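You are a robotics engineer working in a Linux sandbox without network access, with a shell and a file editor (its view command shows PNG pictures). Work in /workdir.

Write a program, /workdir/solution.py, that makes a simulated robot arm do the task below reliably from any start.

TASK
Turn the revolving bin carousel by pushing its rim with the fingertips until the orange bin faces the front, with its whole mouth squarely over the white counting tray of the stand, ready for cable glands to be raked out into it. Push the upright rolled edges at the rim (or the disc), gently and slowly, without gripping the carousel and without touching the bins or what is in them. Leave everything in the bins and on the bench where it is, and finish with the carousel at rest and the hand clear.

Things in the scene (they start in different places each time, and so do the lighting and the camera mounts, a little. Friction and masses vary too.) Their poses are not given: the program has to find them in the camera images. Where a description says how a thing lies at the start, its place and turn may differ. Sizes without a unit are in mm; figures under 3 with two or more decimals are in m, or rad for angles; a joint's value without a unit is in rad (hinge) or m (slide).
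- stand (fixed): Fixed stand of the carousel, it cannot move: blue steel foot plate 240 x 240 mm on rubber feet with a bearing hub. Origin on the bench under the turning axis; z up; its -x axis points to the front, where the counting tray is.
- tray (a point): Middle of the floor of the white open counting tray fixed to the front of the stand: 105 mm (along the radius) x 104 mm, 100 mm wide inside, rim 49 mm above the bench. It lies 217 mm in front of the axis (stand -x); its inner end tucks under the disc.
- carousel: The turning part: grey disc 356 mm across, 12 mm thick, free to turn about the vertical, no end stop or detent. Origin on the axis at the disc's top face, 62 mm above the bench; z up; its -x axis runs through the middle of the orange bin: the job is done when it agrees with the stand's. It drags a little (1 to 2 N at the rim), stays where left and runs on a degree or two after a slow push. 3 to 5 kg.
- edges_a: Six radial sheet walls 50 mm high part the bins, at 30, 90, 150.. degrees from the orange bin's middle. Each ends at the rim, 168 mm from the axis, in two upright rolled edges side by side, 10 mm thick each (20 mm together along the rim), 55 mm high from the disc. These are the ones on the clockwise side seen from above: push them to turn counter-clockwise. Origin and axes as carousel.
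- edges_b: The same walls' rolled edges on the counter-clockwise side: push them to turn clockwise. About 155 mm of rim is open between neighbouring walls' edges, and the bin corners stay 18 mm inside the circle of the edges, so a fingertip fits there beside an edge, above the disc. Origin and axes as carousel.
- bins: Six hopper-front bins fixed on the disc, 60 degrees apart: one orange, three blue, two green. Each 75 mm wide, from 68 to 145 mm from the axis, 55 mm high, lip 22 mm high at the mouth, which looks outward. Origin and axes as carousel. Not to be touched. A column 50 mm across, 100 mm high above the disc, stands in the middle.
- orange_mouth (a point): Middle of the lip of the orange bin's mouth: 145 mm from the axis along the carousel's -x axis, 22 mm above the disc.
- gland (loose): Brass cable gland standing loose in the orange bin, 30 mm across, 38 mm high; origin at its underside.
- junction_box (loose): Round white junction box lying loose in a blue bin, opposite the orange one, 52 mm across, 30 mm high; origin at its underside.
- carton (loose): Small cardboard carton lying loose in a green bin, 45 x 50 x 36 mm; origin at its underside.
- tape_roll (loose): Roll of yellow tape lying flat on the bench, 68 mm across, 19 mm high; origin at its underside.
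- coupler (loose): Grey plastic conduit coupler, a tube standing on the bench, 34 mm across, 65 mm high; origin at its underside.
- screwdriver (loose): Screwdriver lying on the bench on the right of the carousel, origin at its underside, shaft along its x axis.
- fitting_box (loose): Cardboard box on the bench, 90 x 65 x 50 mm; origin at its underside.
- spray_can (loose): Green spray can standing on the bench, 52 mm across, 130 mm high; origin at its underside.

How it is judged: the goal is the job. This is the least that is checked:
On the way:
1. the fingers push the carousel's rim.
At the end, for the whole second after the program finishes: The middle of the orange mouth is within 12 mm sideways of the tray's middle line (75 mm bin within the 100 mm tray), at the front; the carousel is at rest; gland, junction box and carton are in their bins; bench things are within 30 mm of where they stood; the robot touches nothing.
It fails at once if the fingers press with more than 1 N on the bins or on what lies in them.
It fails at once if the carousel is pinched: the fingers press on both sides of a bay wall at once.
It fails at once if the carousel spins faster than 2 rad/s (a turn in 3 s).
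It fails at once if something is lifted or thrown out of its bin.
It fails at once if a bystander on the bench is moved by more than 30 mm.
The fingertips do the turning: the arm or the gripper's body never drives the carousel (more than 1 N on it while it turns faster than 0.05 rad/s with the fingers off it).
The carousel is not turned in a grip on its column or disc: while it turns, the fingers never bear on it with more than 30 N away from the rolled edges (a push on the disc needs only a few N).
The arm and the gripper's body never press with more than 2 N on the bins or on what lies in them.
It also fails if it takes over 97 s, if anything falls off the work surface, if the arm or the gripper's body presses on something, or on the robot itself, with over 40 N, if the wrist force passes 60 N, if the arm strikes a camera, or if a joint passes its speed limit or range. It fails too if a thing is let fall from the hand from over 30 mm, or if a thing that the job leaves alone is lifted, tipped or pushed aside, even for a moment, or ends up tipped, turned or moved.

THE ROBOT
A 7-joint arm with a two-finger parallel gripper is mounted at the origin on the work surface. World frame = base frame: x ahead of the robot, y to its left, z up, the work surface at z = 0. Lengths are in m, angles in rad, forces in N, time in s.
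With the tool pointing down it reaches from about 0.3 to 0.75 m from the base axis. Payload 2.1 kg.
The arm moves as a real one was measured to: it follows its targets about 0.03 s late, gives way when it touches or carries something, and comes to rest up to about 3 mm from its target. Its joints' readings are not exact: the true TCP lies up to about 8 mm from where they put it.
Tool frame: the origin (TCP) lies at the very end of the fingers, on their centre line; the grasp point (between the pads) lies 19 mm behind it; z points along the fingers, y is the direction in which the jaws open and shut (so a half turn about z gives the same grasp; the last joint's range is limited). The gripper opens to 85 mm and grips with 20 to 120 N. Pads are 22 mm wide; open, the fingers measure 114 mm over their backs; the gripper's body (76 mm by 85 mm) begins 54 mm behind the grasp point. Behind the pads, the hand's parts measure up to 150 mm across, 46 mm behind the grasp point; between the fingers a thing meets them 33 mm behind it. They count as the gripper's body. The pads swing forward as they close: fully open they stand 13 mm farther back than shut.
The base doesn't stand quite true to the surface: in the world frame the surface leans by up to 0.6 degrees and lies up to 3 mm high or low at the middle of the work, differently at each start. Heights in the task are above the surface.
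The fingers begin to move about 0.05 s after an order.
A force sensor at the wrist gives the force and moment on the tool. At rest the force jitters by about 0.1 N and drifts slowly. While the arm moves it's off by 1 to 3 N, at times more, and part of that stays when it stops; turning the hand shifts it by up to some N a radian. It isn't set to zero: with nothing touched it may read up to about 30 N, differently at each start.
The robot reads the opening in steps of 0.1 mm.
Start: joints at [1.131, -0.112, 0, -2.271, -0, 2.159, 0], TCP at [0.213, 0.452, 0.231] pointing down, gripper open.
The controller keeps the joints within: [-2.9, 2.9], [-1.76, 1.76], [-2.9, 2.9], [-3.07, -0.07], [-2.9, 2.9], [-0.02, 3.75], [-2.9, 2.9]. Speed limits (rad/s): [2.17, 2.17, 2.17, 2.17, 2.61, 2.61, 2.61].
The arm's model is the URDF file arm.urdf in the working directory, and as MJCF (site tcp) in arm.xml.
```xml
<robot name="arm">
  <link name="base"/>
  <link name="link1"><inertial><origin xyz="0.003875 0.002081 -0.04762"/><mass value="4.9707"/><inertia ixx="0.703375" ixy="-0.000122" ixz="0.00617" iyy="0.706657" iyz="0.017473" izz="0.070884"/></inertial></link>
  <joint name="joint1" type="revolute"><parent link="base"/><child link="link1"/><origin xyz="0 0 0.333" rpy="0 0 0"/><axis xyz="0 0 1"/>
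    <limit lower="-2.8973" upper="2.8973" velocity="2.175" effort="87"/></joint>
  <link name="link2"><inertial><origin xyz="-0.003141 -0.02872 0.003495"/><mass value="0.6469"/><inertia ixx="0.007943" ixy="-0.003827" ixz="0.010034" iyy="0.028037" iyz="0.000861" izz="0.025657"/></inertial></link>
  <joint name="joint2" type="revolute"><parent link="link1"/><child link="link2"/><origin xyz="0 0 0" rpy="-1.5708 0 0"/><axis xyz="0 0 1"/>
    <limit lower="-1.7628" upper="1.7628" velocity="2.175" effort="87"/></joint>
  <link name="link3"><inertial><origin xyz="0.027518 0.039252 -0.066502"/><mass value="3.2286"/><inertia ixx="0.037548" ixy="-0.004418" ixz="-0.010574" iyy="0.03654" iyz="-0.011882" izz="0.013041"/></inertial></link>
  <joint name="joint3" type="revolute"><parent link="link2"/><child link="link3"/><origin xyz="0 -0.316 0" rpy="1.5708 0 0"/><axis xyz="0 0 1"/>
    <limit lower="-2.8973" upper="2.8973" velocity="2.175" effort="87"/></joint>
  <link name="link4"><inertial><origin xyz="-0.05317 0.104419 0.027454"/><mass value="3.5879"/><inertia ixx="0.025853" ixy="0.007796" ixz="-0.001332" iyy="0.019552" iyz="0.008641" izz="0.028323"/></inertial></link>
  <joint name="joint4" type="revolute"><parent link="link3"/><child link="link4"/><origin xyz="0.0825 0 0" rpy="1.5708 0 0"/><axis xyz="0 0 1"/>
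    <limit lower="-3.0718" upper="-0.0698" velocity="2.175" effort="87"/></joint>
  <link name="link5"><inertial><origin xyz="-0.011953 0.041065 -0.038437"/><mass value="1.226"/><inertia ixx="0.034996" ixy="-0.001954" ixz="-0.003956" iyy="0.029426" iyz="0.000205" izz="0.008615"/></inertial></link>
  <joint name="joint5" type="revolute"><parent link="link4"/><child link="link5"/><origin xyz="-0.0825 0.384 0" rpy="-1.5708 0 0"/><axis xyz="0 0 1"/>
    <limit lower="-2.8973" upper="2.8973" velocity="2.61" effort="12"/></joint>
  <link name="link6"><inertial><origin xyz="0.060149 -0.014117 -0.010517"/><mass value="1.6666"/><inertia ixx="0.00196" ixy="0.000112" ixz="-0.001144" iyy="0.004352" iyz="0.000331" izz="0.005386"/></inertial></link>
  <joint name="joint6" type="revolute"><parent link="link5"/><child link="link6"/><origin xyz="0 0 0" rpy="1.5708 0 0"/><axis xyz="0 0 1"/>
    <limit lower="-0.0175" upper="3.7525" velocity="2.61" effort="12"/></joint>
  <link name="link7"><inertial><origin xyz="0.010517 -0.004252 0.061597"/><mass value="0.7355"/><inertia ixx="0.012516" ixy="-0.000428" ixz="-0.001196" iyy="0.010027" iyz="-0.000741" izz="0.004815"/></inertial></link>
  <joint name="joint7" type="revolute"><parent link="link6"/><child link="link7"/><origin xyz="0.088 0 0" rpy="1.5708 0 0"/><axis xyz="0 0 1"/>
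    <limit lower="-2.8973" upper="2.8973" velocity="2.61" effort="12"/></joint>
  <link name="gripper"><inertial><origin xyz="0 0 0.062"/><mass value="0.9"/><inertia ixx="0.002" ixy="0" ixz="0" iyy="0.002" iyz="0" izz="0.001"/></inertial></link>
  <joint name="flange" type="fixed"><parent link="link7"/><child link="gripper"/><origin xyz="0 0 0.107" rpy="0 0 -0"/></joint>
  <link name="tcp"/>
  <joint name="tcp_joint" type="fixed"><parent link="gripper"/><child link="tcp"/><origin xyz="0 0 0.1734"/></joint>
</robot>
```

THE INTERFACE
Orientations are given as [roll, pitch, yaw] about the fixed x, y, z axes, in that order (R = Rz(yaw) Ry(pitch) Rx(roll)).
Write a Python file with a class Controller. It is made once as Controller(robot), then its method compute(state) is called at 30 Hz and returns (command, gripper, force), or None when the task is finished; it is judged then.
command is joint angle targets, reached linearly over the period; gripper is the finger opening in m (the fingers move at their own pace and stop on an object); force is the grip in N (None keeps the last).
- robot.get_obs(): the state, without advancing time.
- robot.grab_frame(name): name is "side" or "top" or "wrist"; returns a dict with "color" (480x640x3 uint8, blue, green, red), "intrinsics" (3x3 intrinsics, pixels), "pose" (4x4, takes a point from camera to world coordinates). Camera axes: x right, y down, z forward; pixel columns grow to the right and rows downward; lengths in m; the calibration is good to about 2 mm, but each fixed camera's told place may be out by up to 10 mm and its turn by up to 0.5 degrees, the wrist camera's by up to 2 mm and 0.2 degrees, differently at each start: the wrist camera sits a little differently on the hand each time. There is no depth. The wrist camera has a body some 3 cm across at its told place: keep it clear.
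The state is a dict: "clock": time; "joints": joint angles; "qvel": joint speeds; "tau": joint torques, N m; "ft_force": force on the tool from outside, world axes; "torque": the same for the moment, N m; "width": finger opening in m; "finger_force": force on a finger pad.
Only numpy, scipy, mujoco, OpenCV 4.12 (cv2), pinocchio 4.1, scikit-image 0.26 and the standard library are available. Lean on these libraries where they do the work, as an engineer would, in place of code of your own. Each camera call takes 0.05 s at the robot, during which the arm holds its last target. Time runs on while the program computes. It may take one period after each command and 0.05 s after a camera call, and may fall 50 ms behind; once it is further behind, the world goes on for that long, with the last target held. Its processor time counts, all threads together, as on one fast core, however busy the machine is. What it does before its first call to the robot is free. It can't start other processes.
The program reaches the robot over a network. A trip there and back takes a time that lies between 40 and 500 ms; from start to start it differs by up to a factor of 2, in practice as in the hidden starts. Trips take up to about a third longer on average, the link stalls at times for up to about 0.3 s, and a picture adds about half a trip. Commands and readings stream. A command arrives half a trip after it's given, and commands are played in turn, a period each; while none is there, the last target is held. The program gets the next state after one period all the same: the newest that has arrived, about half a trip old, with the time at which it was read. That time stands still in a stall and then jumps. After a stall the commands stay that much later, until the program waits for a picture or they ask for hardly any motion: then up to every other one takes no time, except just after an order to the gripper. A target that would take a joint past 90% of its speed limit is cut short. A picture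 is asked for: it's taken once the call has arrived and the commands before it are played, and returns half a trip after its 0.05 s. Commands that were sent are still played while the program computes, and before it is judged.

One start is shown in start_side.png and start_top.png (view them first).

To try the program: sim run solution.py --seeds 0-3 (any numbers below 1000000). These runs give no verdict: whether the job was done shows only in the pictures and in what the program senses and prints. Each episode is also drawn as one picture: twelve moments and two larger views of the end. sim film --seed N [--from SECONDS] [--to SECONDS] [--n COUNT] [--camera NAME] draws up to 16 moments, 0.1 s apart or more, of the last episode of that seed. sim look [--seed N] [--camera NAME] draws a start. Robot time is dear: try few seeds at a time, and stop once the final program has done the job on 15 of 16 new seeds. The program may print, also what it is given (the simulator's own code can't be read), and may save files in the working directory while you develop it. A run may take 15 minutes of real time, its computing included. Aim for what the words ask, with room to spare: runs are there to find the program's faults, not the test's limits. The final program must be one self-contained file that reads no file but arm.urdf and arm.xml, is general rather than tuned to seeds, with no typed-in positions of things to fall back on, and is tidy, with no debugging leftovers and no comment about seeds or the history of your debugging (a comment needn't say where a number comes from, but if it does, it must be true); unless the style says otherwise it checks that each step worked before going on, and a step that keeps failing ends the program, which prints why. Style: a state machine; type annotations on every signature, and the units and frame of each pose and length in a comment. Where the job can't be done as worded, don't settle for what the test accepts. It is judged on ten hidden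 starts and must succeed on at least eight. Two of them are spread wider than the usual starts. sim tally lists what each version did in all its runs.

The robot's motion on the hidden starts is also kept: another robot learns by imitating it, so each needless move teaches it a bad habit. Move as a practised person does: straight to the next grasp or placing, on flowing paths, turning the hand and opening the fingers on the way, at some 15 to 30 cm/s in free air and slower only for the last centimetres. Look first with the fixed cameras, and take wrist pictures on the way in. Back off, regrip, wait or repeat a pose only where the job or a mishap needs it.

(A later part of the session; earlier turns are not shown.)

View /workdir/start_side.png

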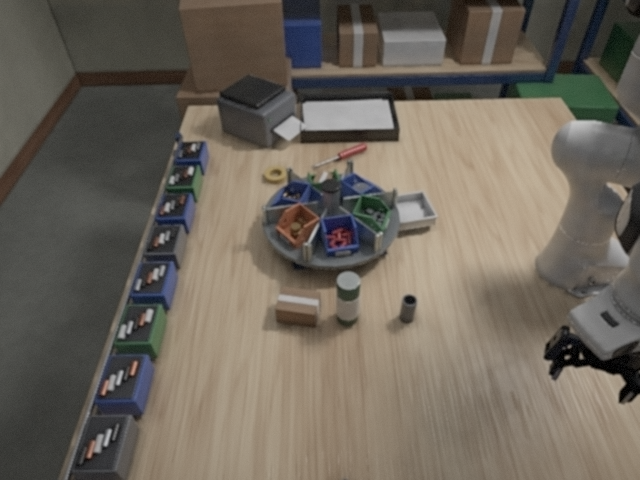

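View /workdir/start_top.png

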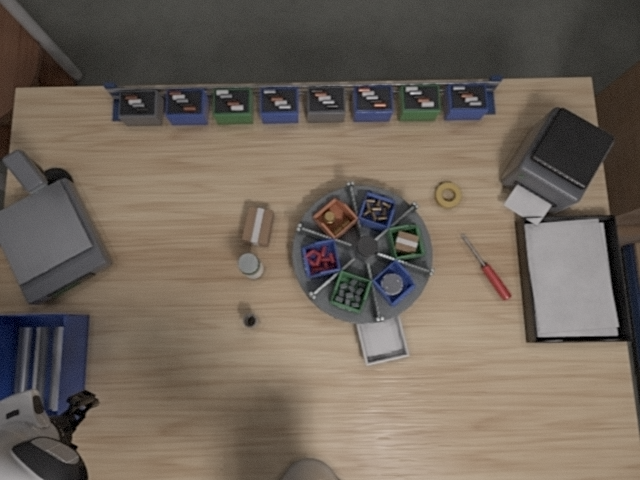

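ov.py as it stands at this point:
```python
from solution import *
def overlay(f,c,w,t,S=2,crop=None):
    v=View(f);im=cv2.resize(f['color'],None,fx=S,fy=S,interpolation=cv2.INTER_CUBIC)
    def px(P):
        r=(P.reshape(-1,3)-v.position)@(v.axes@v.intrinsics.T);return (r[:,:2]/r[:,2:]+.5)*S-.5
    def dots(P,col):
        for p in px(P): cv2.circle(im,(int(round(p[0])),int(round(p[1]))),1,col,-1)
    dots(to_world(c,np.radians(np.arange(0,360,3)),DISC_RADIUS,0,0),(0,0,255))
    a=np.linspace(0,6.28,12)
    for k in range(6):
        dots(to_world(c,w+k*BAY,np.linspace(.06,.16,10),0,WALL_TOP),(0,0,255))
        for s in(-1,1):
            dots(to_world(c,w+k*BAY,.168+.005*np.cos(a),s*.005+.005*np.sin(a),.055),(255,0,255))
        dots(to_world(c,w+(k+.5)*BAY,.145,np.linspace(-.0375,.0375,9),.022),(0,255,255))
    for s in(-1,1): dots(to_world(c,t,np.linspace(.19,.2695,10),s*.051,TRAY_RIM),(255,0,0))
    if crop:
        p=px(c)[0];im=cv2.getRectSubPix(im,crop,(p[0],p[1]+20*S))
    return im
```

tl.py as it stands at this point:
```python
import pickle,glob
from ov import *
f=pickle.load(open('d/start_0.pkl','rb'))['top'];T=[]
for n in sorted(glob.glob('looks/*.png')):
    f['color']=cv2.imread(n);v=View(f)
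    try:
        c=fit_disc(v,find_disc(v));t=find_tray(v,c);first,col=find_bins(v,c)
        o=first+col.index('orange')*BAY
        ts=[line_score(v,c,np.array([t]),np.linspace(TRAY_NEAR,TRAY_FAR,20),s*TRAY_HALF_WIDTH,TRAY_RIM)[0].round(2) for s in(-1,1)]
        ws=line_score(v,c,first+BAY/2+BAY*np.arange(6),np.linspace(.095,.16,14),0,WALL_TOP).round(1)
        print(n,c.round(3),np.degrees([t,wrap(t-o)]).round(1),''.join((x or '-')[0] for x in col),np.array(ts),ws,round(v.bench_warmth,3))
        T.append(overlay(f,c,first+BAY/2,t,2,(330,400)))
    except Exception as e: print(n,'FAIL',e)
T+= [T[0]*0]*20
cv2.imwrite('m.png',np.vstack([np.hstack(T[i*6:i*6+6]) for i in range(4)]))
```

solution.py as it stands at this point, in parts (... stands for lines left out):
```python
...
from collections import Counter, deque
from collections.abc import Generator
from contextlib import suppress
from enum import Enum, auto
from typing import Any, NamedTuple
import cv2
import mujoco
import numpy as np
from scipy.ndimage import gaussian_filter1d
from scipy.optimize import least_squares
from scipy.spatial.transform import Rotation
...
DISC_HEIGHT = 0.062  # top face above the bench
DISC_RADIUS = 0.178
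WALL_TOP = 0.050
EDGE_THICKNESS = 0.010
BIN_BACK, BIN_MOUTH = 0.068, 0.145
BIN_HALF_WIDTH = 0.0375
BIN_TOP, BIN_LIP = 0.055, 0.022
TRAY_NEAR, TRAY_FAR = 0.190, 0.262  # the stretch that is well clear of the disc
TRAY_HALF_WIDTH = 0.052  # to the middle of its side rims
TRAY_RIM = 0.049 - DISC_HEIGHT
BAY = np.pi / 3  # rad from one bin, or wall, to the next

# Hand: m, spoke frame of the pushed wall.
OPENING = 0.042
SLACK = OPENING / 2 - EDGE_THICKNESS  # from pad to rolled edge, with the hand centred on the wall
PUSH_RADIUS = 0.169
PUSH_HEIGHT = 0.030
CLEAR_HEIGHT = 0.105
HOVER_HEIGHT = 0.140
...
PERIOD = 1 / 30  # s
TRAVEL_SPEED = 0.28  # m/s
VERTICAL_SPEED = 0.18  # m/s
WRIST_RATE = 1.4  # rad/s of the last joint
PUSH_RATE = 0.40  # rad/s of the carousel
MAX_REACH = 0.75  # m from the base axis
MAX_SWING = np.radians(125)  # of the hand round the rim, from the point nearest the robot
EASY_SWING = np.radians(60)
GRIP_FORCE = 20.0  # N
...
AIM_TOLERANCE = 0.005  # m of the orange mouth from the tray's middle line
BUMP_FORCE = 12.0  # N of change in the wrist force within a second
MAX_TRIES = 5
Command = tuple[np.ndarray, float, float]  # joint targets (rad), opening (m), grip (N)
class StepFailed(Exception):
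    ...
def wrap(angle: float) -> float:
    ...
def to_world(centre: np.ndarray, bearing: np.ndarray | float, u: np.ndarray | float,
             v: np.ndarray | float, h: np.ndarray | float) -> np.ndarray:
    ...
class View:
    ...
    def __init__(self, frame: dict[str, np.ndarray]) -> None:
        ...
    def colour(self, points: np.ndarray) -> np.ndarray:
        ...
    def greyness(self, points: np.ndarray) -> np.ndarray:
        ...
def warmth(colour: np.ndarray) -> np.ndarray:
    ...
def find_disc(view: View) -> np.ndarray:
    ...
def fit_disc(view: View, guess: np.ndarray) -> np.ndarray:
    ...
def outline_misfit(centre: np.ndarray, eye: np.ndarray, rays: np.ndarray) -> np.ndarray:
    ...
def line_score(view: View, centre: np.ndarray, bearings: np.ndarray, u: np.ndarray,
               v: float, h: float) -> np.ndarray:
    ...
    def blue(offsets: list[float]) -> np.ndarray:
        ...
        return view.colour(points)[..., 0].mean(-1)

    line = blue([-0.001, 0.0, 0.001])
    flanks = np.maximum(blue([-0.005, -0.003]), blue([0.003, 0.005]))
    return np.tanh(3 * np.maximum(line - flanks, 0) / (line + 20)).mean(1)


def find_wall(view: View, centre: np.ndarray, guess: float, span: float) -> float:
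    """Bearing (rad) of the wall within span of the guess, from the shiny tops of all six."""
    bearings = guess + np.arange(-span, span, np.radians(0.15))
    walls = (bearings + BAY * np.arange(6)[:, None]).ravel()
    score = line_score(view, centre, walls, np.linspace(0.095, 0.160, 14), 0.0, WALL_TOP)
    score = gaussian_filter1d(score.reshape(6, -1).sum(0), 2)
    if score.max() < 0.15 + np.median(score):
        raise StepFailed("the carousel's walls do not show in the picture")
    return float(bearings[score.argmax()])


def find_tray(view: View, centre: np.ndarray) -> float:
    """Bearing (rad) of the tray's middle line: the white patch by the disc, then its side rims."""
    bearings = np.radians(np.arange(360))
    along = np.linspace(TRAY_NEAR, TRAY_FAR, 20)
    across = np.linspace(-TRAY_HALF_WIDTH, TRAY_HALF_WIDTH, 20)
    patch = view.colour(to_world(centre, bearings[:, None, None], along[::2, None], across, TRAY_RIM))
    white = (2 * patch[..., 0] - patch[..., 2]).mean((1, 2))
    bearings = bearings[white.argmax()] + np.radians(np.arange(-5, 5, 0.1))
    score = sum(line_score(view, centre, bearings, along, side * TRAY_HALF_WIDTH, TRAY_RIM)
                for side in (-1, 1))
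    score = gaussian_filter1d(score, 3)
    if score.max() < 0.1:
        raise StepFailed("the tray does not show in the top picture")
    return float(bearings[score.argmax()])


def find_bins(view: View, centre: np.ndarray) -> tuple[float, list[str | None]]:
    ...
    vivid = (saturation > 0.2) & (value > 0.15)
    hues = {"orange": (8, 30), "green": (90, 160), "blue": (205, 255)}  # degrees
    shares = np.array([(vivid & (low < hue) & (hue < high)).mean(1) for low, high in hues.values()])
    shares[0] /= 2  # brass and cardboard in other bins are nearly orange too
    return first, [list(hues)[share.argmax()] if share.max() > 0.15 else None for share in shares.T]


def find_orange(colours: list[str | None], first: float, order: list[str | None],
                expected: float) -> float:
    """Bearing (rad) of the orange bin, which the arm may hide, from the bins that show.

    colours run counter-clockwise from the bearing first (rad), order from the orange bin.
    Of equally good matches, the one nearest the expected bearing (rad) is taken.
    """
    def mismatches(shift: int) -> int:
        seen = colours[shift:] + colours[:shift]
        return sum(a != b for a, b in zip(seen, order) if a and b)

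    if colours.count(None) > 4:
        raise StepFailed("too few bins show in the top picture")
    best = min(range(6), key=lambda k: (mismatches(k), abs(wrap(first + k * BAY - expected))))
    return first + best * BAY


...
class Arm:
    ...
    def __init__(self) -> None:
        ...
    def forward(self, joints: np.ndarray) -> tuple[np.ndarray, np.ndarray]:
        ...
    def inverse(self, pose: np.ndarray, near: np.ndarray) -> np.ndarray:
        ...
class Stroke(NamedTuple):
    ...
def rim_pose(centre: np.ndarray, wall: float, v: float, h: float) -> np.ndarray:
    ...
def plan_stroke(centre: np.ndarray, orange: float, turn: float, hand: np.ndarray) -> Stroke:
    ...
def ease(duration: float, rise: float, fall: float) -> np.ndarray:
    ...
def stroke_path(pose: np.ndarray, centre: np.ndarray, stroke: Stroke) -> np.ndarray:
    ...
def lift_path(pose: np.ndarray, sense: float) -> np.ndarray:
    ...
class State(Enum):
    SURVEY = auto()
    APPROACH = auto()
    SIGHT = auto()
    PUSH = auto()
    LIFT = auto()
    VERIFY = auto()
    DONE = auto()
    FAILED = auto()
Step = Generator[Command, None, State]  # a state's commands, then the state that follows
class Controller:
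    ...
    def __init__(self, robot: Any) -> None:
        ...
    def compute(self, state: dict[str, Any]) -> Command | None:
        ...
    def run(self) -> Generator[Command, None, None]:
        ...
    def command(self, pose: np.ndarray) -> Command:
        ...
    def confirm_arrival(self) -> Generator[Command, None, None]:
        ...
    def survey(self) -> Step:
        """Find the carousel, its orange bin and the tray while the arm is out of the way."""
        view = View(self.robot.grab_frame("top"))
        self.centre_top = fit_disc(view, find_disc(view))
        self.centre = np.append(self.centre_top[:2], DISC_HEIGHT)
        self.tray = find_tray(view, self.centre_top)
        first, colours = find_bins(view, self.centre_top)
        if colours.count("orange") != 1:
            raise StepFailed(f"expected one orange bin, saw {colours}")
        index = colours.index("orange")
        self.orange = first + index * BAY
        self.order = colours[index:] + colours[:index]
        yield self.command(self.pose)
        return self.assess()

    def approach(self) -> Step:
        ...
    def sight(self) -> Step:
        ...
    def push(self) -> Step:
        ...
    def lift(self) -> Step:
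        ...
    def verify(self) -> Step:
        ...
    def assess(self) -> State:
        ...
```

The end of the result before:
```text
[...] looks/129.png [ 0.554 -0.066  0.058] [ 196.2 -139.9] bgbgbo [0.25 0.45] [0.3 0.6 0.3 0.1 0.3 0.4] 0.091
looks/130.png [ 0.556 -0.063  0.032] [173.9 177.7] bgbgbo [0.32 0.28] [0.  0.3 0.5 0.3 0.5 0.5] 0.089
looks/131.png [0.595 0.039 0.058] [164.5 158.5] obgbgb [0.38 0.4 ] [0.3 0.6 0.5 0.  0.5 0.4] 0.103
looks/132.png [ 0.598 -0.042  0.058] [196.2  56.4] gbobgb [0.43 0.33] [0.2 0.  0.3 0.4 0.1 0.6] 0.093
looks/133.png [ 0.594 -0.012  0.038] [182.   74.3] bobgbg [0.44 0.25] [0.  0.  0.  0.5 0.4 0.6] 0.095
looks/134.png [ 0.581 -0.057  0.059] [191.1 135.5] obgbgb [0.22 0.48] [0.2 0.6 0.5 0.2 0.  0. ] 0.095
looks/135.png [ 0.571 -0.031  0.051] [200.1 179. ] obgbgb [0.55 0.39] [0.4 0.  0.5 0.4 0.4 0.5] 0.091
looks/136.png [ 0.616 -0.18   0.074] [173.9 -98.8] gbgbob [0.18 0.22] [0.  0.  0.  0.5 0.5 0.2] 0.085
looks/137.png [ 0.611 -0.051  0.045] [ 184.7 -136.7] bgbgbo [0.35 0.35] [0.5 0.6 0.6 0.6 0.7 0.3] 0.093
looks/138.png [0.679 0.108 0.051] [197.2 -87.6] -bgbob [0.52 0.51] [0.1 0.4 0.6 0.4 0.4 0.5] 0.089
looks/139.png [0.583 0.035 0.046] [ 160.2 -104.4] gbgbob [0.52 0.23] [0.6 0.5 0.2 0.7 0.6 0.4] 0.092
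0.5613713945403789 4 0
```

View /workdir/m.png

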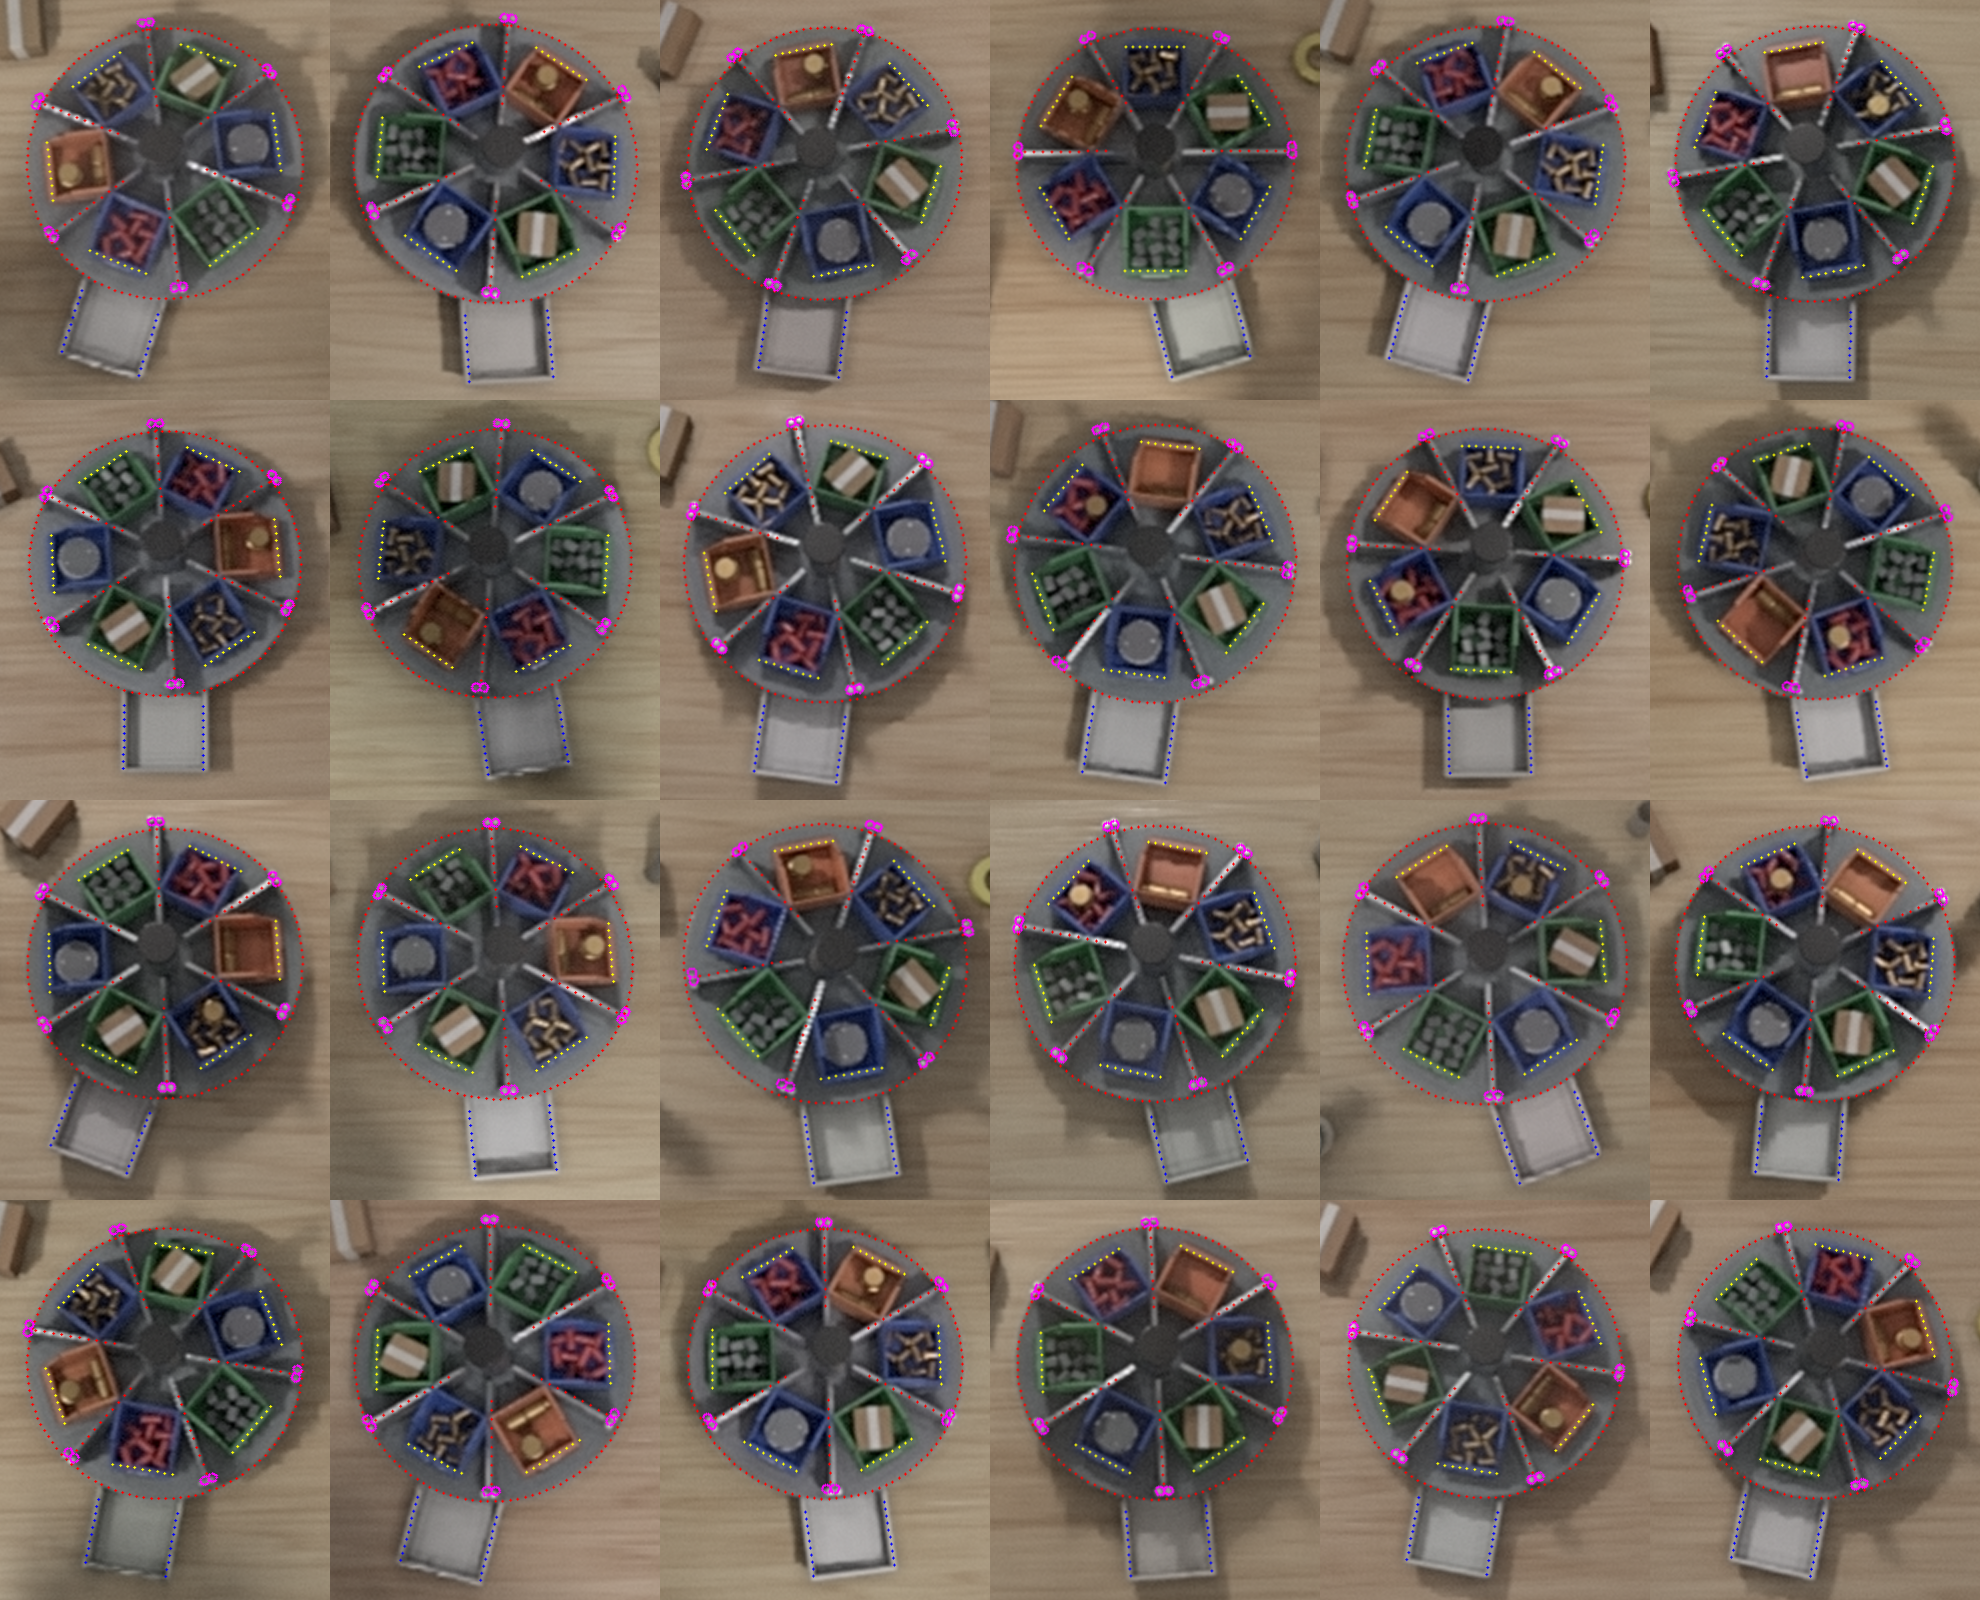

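```bash
cd /workdir; python - <<'E'
s=open('solution.py').read()
a=s.index('def find_wall(');b=s.index('def find_tray(')
s=s[:a]+'''def wall_scores(view: View, centre: np.ndarray, bearings: np.ndarray) -> np.ndarray:
    """How plainly each wall's shiny top shows (rows), per bearing (rad) of the first wall."""
    walls = (bearings + BAY * np.arange(6)[:, None]).ravel()
    scores = line_score(view, centre, walls, WALL_SAMPLES, 0.0, WALL_TOP)
    return gaussian_filter1d(scores.reshape(6, -1), 3)


def find_wall(view: View, centre: np.ndarray, guess: float, span: float) -> float:
    """Bearing (rad) of the wall within span (rad) of the guess, from all the walls that show."""
    bearings = guess + np.arange(-span, span, FINE_STEP)
    score = wall_scores(view, centre, bearings).sum(0)
    if score.max() < 0.15 + np.median(score):
        raise StepFailed("the carousel's walls do not show in the picture")
    return float(bearings[score.argmax()])


def centre_on_walls(view: View, centre: np.ndarray) -> np.ndarray:
    """The centre (m, world) moved sideways to where the six walls meet."""
    first = find_wall(view, centre, 0.0, 0.55 * BAY)
    offsets = np.arange(-0.06, 0.06, FINE_STEP)  # rad
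    scores = wall_scores(view, centre, first + offsets)
    sideways = offsets[scores.argmax(1)] * WALL_SAMPLES.mean()  # m, each wall's v
    walls, weights = first + BAY * np.arange(6), np.sqrt(scores.max(1))
    effects = np.column_stack([-np.sin(walls), np.cos(walls), np.ones(6)])
    x, y, _ = np.linalg.lstsq(effects * weights[:, None], sideways * weights, rcond=0.1)[0]
    return centre + [x, y, 0.0]


'''+s[b:]
s=s.replace("np.radians(np.arange(-5, 5, 0.1))","np.arange(-0.09, 0.09, FINE_STEP)")
s=s.replace("# Hand: m,","""# Vision.
WALL_SAMPLES = np.linspace(0.095, 0.160, 14)  # m, spoke u: where a wall stands free of the bins
FINE_STEP = np.radians(0.1)  # rad between the bearings that are tried

# Hand: m,""")
s=s.replace("self.centre_top = fit_disc(view, find_disc(view))","self.centre_top = centre_on_walls(view, fit_disc(view, find_disc(view)))")
a=s.index("    vivid =");b=s.index("def find_orange")
s=s[:a]+'''    vivid = (saturation > 0.17) & (value > 0.10)
    shares = {name: (vivid & (low < hue) & (hue < high)).mean(1) for name, (low, high, _) in BIN_HUES.items()}
    return first, [next((name for name, (_, _, least) in BIN_HUES.items() if shares[name][k] > least), None)
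                   for k in range(6)]


'''+s[b:]
s=s.replace("FINE_STEP = np.radians(0.1)  # rad between the bearings that are tried\n",'''FINE_STEP = np.radians(0.1)  # rad between the bearings that are tried
# Lowest and highest hue (degrees), and the least share of the bin that must have it.
# Orange needs more, as the brass and cardboard in other bins come close to it.
BIN_HUES = {"orange": (5, 35, 0.55), "green": (80, 170, 0.12), "blue": (205, 260, 0.12)}
''')
open('solution.py','w').write(s)
t=s.replace("    return first, [next","    global SH;SH=shares\n    return first, [next");open('soldbg.py','w').write(t)
E
cat > tl2.py <<'E'
import pickle,glob,soldbg
from soldbg import *
f=pickle.load(open('d/start_0.pkl','rb'))['top'];S=[]
for n in sorted(glob.glob('looks/*.png')):
    f['color']=cv2.imread(n);v=View(f)
    c0=fit_disc(v,find_disc(v));c=centre_on_walls(v,c0);t=find_tray(v,c);first,col=find_bins(v,c);i=col.index('orange')
    S.append([np.roll(x,-i) for x in soldbg.SH.values()])
    print(n,((c-c0)*1e3).round(1),''.join((x or '-')[0] for x in col),line_score(v,c,first+BAY/2+BAY*np.arange(6),WALL_SAMPLES,0,WALL_TOP).round(1))
print(np.min(S,0).round(2),np.max(S,0).round(2),sep='\n')
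for n in sorted(glob.glob('d/run*')):
    d=pickle.load(open(n,'rb'));a,b=[View(f) for k,f,_ in d['F'] if k=='top']
    c=centre_on_walls(a,fit_disc(a,find_disc(a)));t=find_tray(a,c);first,col=find_bins(b,c);print(n,np.degrees((t-first+BAY/2)%BAY-BAY/2),col)
E
python tl2.py
```

```text
looks/100.png [-0.9  0.5  0. ] bobgbg [0.7 0.3 0.3 0.7 0.3 0.4]
looks/101.png [-1.3 -0.3  0. ] bgbgbo [0.5 0.7 0.5 0.1 0.6 0.3]
looks/102.png [ 1.1 -1.   0. ] obgbgb [0.3 0.6 0.6 0.6 0.1 0.4]
looks/103.png [-1.6 -0.3  0. ] bobgbg [0.4 0.7 0.3 0.4 0.7 0.4]
looks/104.png [-1.5 -2.1  0. ] bgbgbo [0.5 0.6 0.7 0.4 0.5 0.5]
looks/105.png [2.1 0.7 0. ] obgbgb [0.3 0.6 0.6 0.6 0.7 0.4]
looks/106.png [1.2 2.3 0. ] gbgbob [0.6 0.2 0.4 0.5 0.2 0.4]
looks/107.png [-1.   0.2  0. ] gbobgb [0.2 0.7 0.3 0.5 0.6 0.3]
looks/108.png [ 1.7 -0.4  0. ] bobgbg [0.6 0.6 0.6 0.7 0.7 0.4]
looks/109.png [-1.  -3.7  0. ] bgbgbo [0.5 0.7 0.3 0.5 0.5 0.4]
looks/110.png [ 1.  -1.5  0. ] obgbgb [0.5 0.7 0.7 0.3 0.5 0.5]
looks/111.png [-0.7 -2.6  0. ] gbobgb [0.6 0.7 0.7 0.1 0.6 0.5]
looks/112.png [0.7 0.4 0. ] gbgbob [0.5 0.7 0.6 0.6 0.7 0.2]
looks/113.png [0.5 0.2 0. ] gbgbob [0.6 0.7 0.1 0.6 0.5 0.5]
looks/114.png [-2.4 -0.4  0. ] obgbgb [0.3 0.5 0.7 0.4 0.6 0.7]
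looks/115.png [0.7 0.4 0. ] bgbgbo [0.6 0.5 0.5 0.7 0.6 0.3]
looks/116.png [-2.3 -0.1  0. ] obgbgb [0.7 0.5 0.5 0.5 0.4 0.5]
looks/117.png [ 1.  -0.9  0. ] bgbgbo [0.5 0.6 0.6 0.7 0.2 0.2]
looks/118.png [-0.5  2.   0. ] bobgbg [0.7 0.1 0.5 0.6 0.4 0.4]
looks/119.png [-2.5  1.3  0. ] bgbobg [0.6 0.7 0.5 0.5 0.6 0.5]
looks/120.png [-1.7 -2.5  0. ] bgbgbo [0.5 0.7 0.4 0.4 0.5 0.4]
looks/121.png [1.8 0.1 0. ] bgbgbo [0.5 0.7 0.6 0.6 0.7 0.5]
looks/122.png [0.2 0.3 0. ] bgbobg [0.5 0.5 0.5 0.5 0.6 0.4]
looks/123.png [ 0.4 -0.7  0. ] gbgbob [0.4 0.6 0.5 0.4 0.6 0.4]
looks/124.png [-0.8  0.6  0. ] obgbgb [0.5 0.7 0.6 0.4 0.5 0.3]
looks/125.png [-0.   0.7  0. ] bobgbg [0.7 0.3 0.5 0.6 0.4 0.5]
looks/126.png [-0.1 -0.   0. ] gbobgb [0.4 0.5 0.5 0.7 0.7 0.2]
looks/127.png [ 1.1 -2.   0. ] bobgbg [0.5 0.5 0.5 0.7 0.6 0.2]
looks/128.png [-3.7 -2.   0. ] bobgbg [0.4 0.7 0.3 0.3 0.6 0.5]
looks/129.png [-1.5  0.2  0. ] bgbgbo [0.6 0.7 0.3 0.4 0.5 0.4]
looks/130.png [ 1.6 -0.3  0. ] bgbgbo [0.3 0.4 0.6 0.5 0.5 0.6]
looks/131.png [-0.9  0.8  0. ] obgbgb [0.4 0.6 0.5 0.2 0.6 0.4]
looks/132.png [2.5 0.6 0. ] gbobgb [0.6 0.4 0.6 0.6 0.5 0.6]
looks/133.png [1.7 2.7 0. ] bobgbg [0.4 0.3 0.5 0.4 0.3 0.6]
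looks/134.png [ 0.2 -2.2  0. ] obgbgb [0.6 0.7 0.6 0.3 0.5 0.5]
looks/135.png [ 1.5 -0.1  0. ] obgbgb [0.7 0.4 0.5 0.6 0.6 0.5]
looks/136.png [-3.6 -0.7  0. ] gbgbob [0.7 0.4 0.4 0.6 0.4 0.5]
looks/137.png [-0.2  0.4  0. ] bgbgbo [0.4 0.6 0.6 0.7 0.7 0.3]
looks/138.png [0.6 0.7 0. ] gbgbob [0.2 0.5 0.6 0.3 0.5 0.6]
looks/139.png [-0.5 -1.   0. ] gbgbob [0.6 0.7 0.5 0.6 0.7 0.3]
[[0.95 0.   0.   0.   0.11 0.13]
 [0.   0.   0.2  0.   0.3  0.  ]
 [0.   0.28 0.   0.6  0.   0.38]]
[[1.   0.18 0.   0.   0.25 0.41]
 [0.   0.   0.67 0.   0.52 0.  ]
 [0.   0.43 0.   0.7  0.   0.62]]
d/run_572_3.pkl 0.8433798438225503 ['green', 'blue', 'orange', 'blue', 'green', 'blue']
d/run_585_-14.pkl 0.5433798438225816 ['blue', 'green', 'blue', 'orange', 'blue', 'green']
d/run_597_20.pkl -0.6566201561774582 ['green', 'blue', 'orange', None, 'green', 'blue']
```

```bash
cd /workdir; rm d/run*; cat solution.py devtail.py > dev.py; for s in 109 128 136 138; do sim run dev.py --seeds $s; done
cat solution.py - > short.py <<'E'
_p=plan_stroke
def plan_stroke(c,o,t,h):
    return _p(c,o,t-.1*np.sign(t) if abs(t)>.3 else t,h)
E
sim run short.py --seeds 107
cat > an2.py <<'E'
import pickle,glob
from ov import *
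A=Arm();R=[]
for n in sorted(glob.glob('d/run*')):
    d=pickle.load(open(n,'rb'));W=[f for k,f,_ in d['F'] if k=='wrist'];r=[]
    for f,w in zip(W,(d['stroke'][0],sum(d['stroke']),sum(d['stroke']))):
        v=View(f);c=fit_disc(v,d['c']);w2=find_wall(v,c,w,.05);r.append(overlay(f,c,w2,d['tray'],1));print(n,((c-d['c'])*1e3).round(1),np.degrees(w2-w).round(1))
    print(' max pad force',max(s['finger_force'] for s,_ in d['log']))
    rng=np.random.default_rng(0);v=View(W[0]);print(' basin',max(np.linalg.norm(fit_disc(v,d['c']+[.03*np.cos(a),.03*np.sin(a),rng.uniform(-.008,.008)])-d['c']) for a in np.arange(0,6.28,.3)))
    R.append(np.hstack(r))
cv2.imwrite('m.png',np.vstack(R))
E
python an2.py
```

View /workdir/m.png

```text
seed 109: ran (17.57 s, 0.12 s of it while the program computed)
  peaks (forces smoothed over 0.04 s; joint_speed as a share of its limit): {'wrist_N': 3.51, 'joint_speed': 0.6}
  printed:
    the orange bin is +179.5 degrees from the tray
    the orange bin is -1.1 degrees from the tray
    done
    t 13.6417 top [0.5683 0.1069 0.0557] wrist [0.5792 0.1205 0.0613] [ 84.3 179.5]
    close-up error deg -1.56
seed 109 drawn, picture: /workdir/pics/film_9_109.png
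1 run
seed 128: ran (17.77 s, 0.08 s of it while the program computed)
  peaks (forces smoothed over 0.04 s; joint_speed as a share of its limit): {'wrist_N': 2.23, 'joint_speed': 0.37}
  printed:
    the orange bin is +84.5 degrees from the tray
    the orange bin is +2.5 degrees from the tray
    the orange bin is +0.9 degrees from the tray
    done
    t 13.8583 top [0.6299 0.0543 0.0524] wrist [0.6337 0.0492 0.0611] [203.4   2.5]
    close-up error deg 0.54
seed 128 drawn, picture: /workdir/pics/film_10_128.png
1 run
seed 136: ran (14.88 s, 0.1 s of it while the program computed)
  peaks (forces smoothed over 0.04 s; joint_speed as a share of its limit): {'wrist_N': 2.15, 'joint_speed': 0.59}
  printed:
    the orange bin is -100.1 degrees from the tray
    the orange bin is +0.8 degrees from the tray
    done
    t 11.0667 top [ 0.6124 -0.184   0.0528] wrist [ 0.6105 -0.1998  0.0612] [ 184.3 -100.1]
    close-up error deg 0.94
seed 136 drawn, picture: /workdir/pics/film_11_136.png
1 run
seed 138: ran (13.85 s, 0.1 s of it while the program computed)
  peaks (forces smoothed over 0.04 s; joint_speed as a share of its limit): {'wrist_N': 3.47, 'joint_speed': 0.57}
  printed:
    the orange bin is -87.4 degrees from the tray
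    the orange bin is +0.8 degrees from the tray
    done
    t 9.9667 top [0.6814 0.085  0.0452] wrist [0.6848 0.08   0.0598] [194.1 -87.4]
    close-up error deg 0.84
seed 138 drawn, picture: /workdir/pics/film_12_138.png
1 run
seed 107: ran (13.62 s)
  peaks (forces smoothed over 0.04 s; joint_speed as a share of its limit): {'wrist_N': 2.09, 'joint_speed': 0.32}
  printed:
    the orange bin is +43.4 degrees from the tray
    the orange bin is +6.6 degrees from the tray
    the orange bin is +0.8 degrees from the tray
    done
seed 107 drawn, picture: /workdir/pics/film_13_107.png
1 run
d/run_579_120.pkl [0.  0.  0.2] 0.0
d/run_579_120.pkl [-2.5 -3.6  1.2] -0.5
d/run_579_120.pkl [-1.6  2.4  1.9] 0.8
 max pad force 1.2511955201625824
 basin 0.000656226595341269
d/run_610_-199.pkl [ 0.   0.  -0.2] 0.0
d/run_610_-199.pkl [-2.8  4.2 -2.8] -0.3
d/run_610_-199.pkl [ 0.2  0.6 -1.2] -0.8
 max pad force 1.022864207625389
 basin 0.0008989607409366255
Traceback (most recent call last):
  File "/workdir/an2.py", line 7, in <module>
    v=View(f);c=fit_disc(v,d['c']);w2=find_wall(v,c,w,.05);r.append(overlay(f,c,w2,d['tray'],1));print(n,((c-d['c'])*1e3).round(1),np.degrees(w2-w).round(1))
                                      ~~~~~~~~~^^^^^^^^^^^
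  File "/workdir/solution.py", line 191, in find_wall
    raise StepFailed("the carousel's walls do not show in the picture")
solution.StepFailed: the carousel's walls do not show in the picture
```

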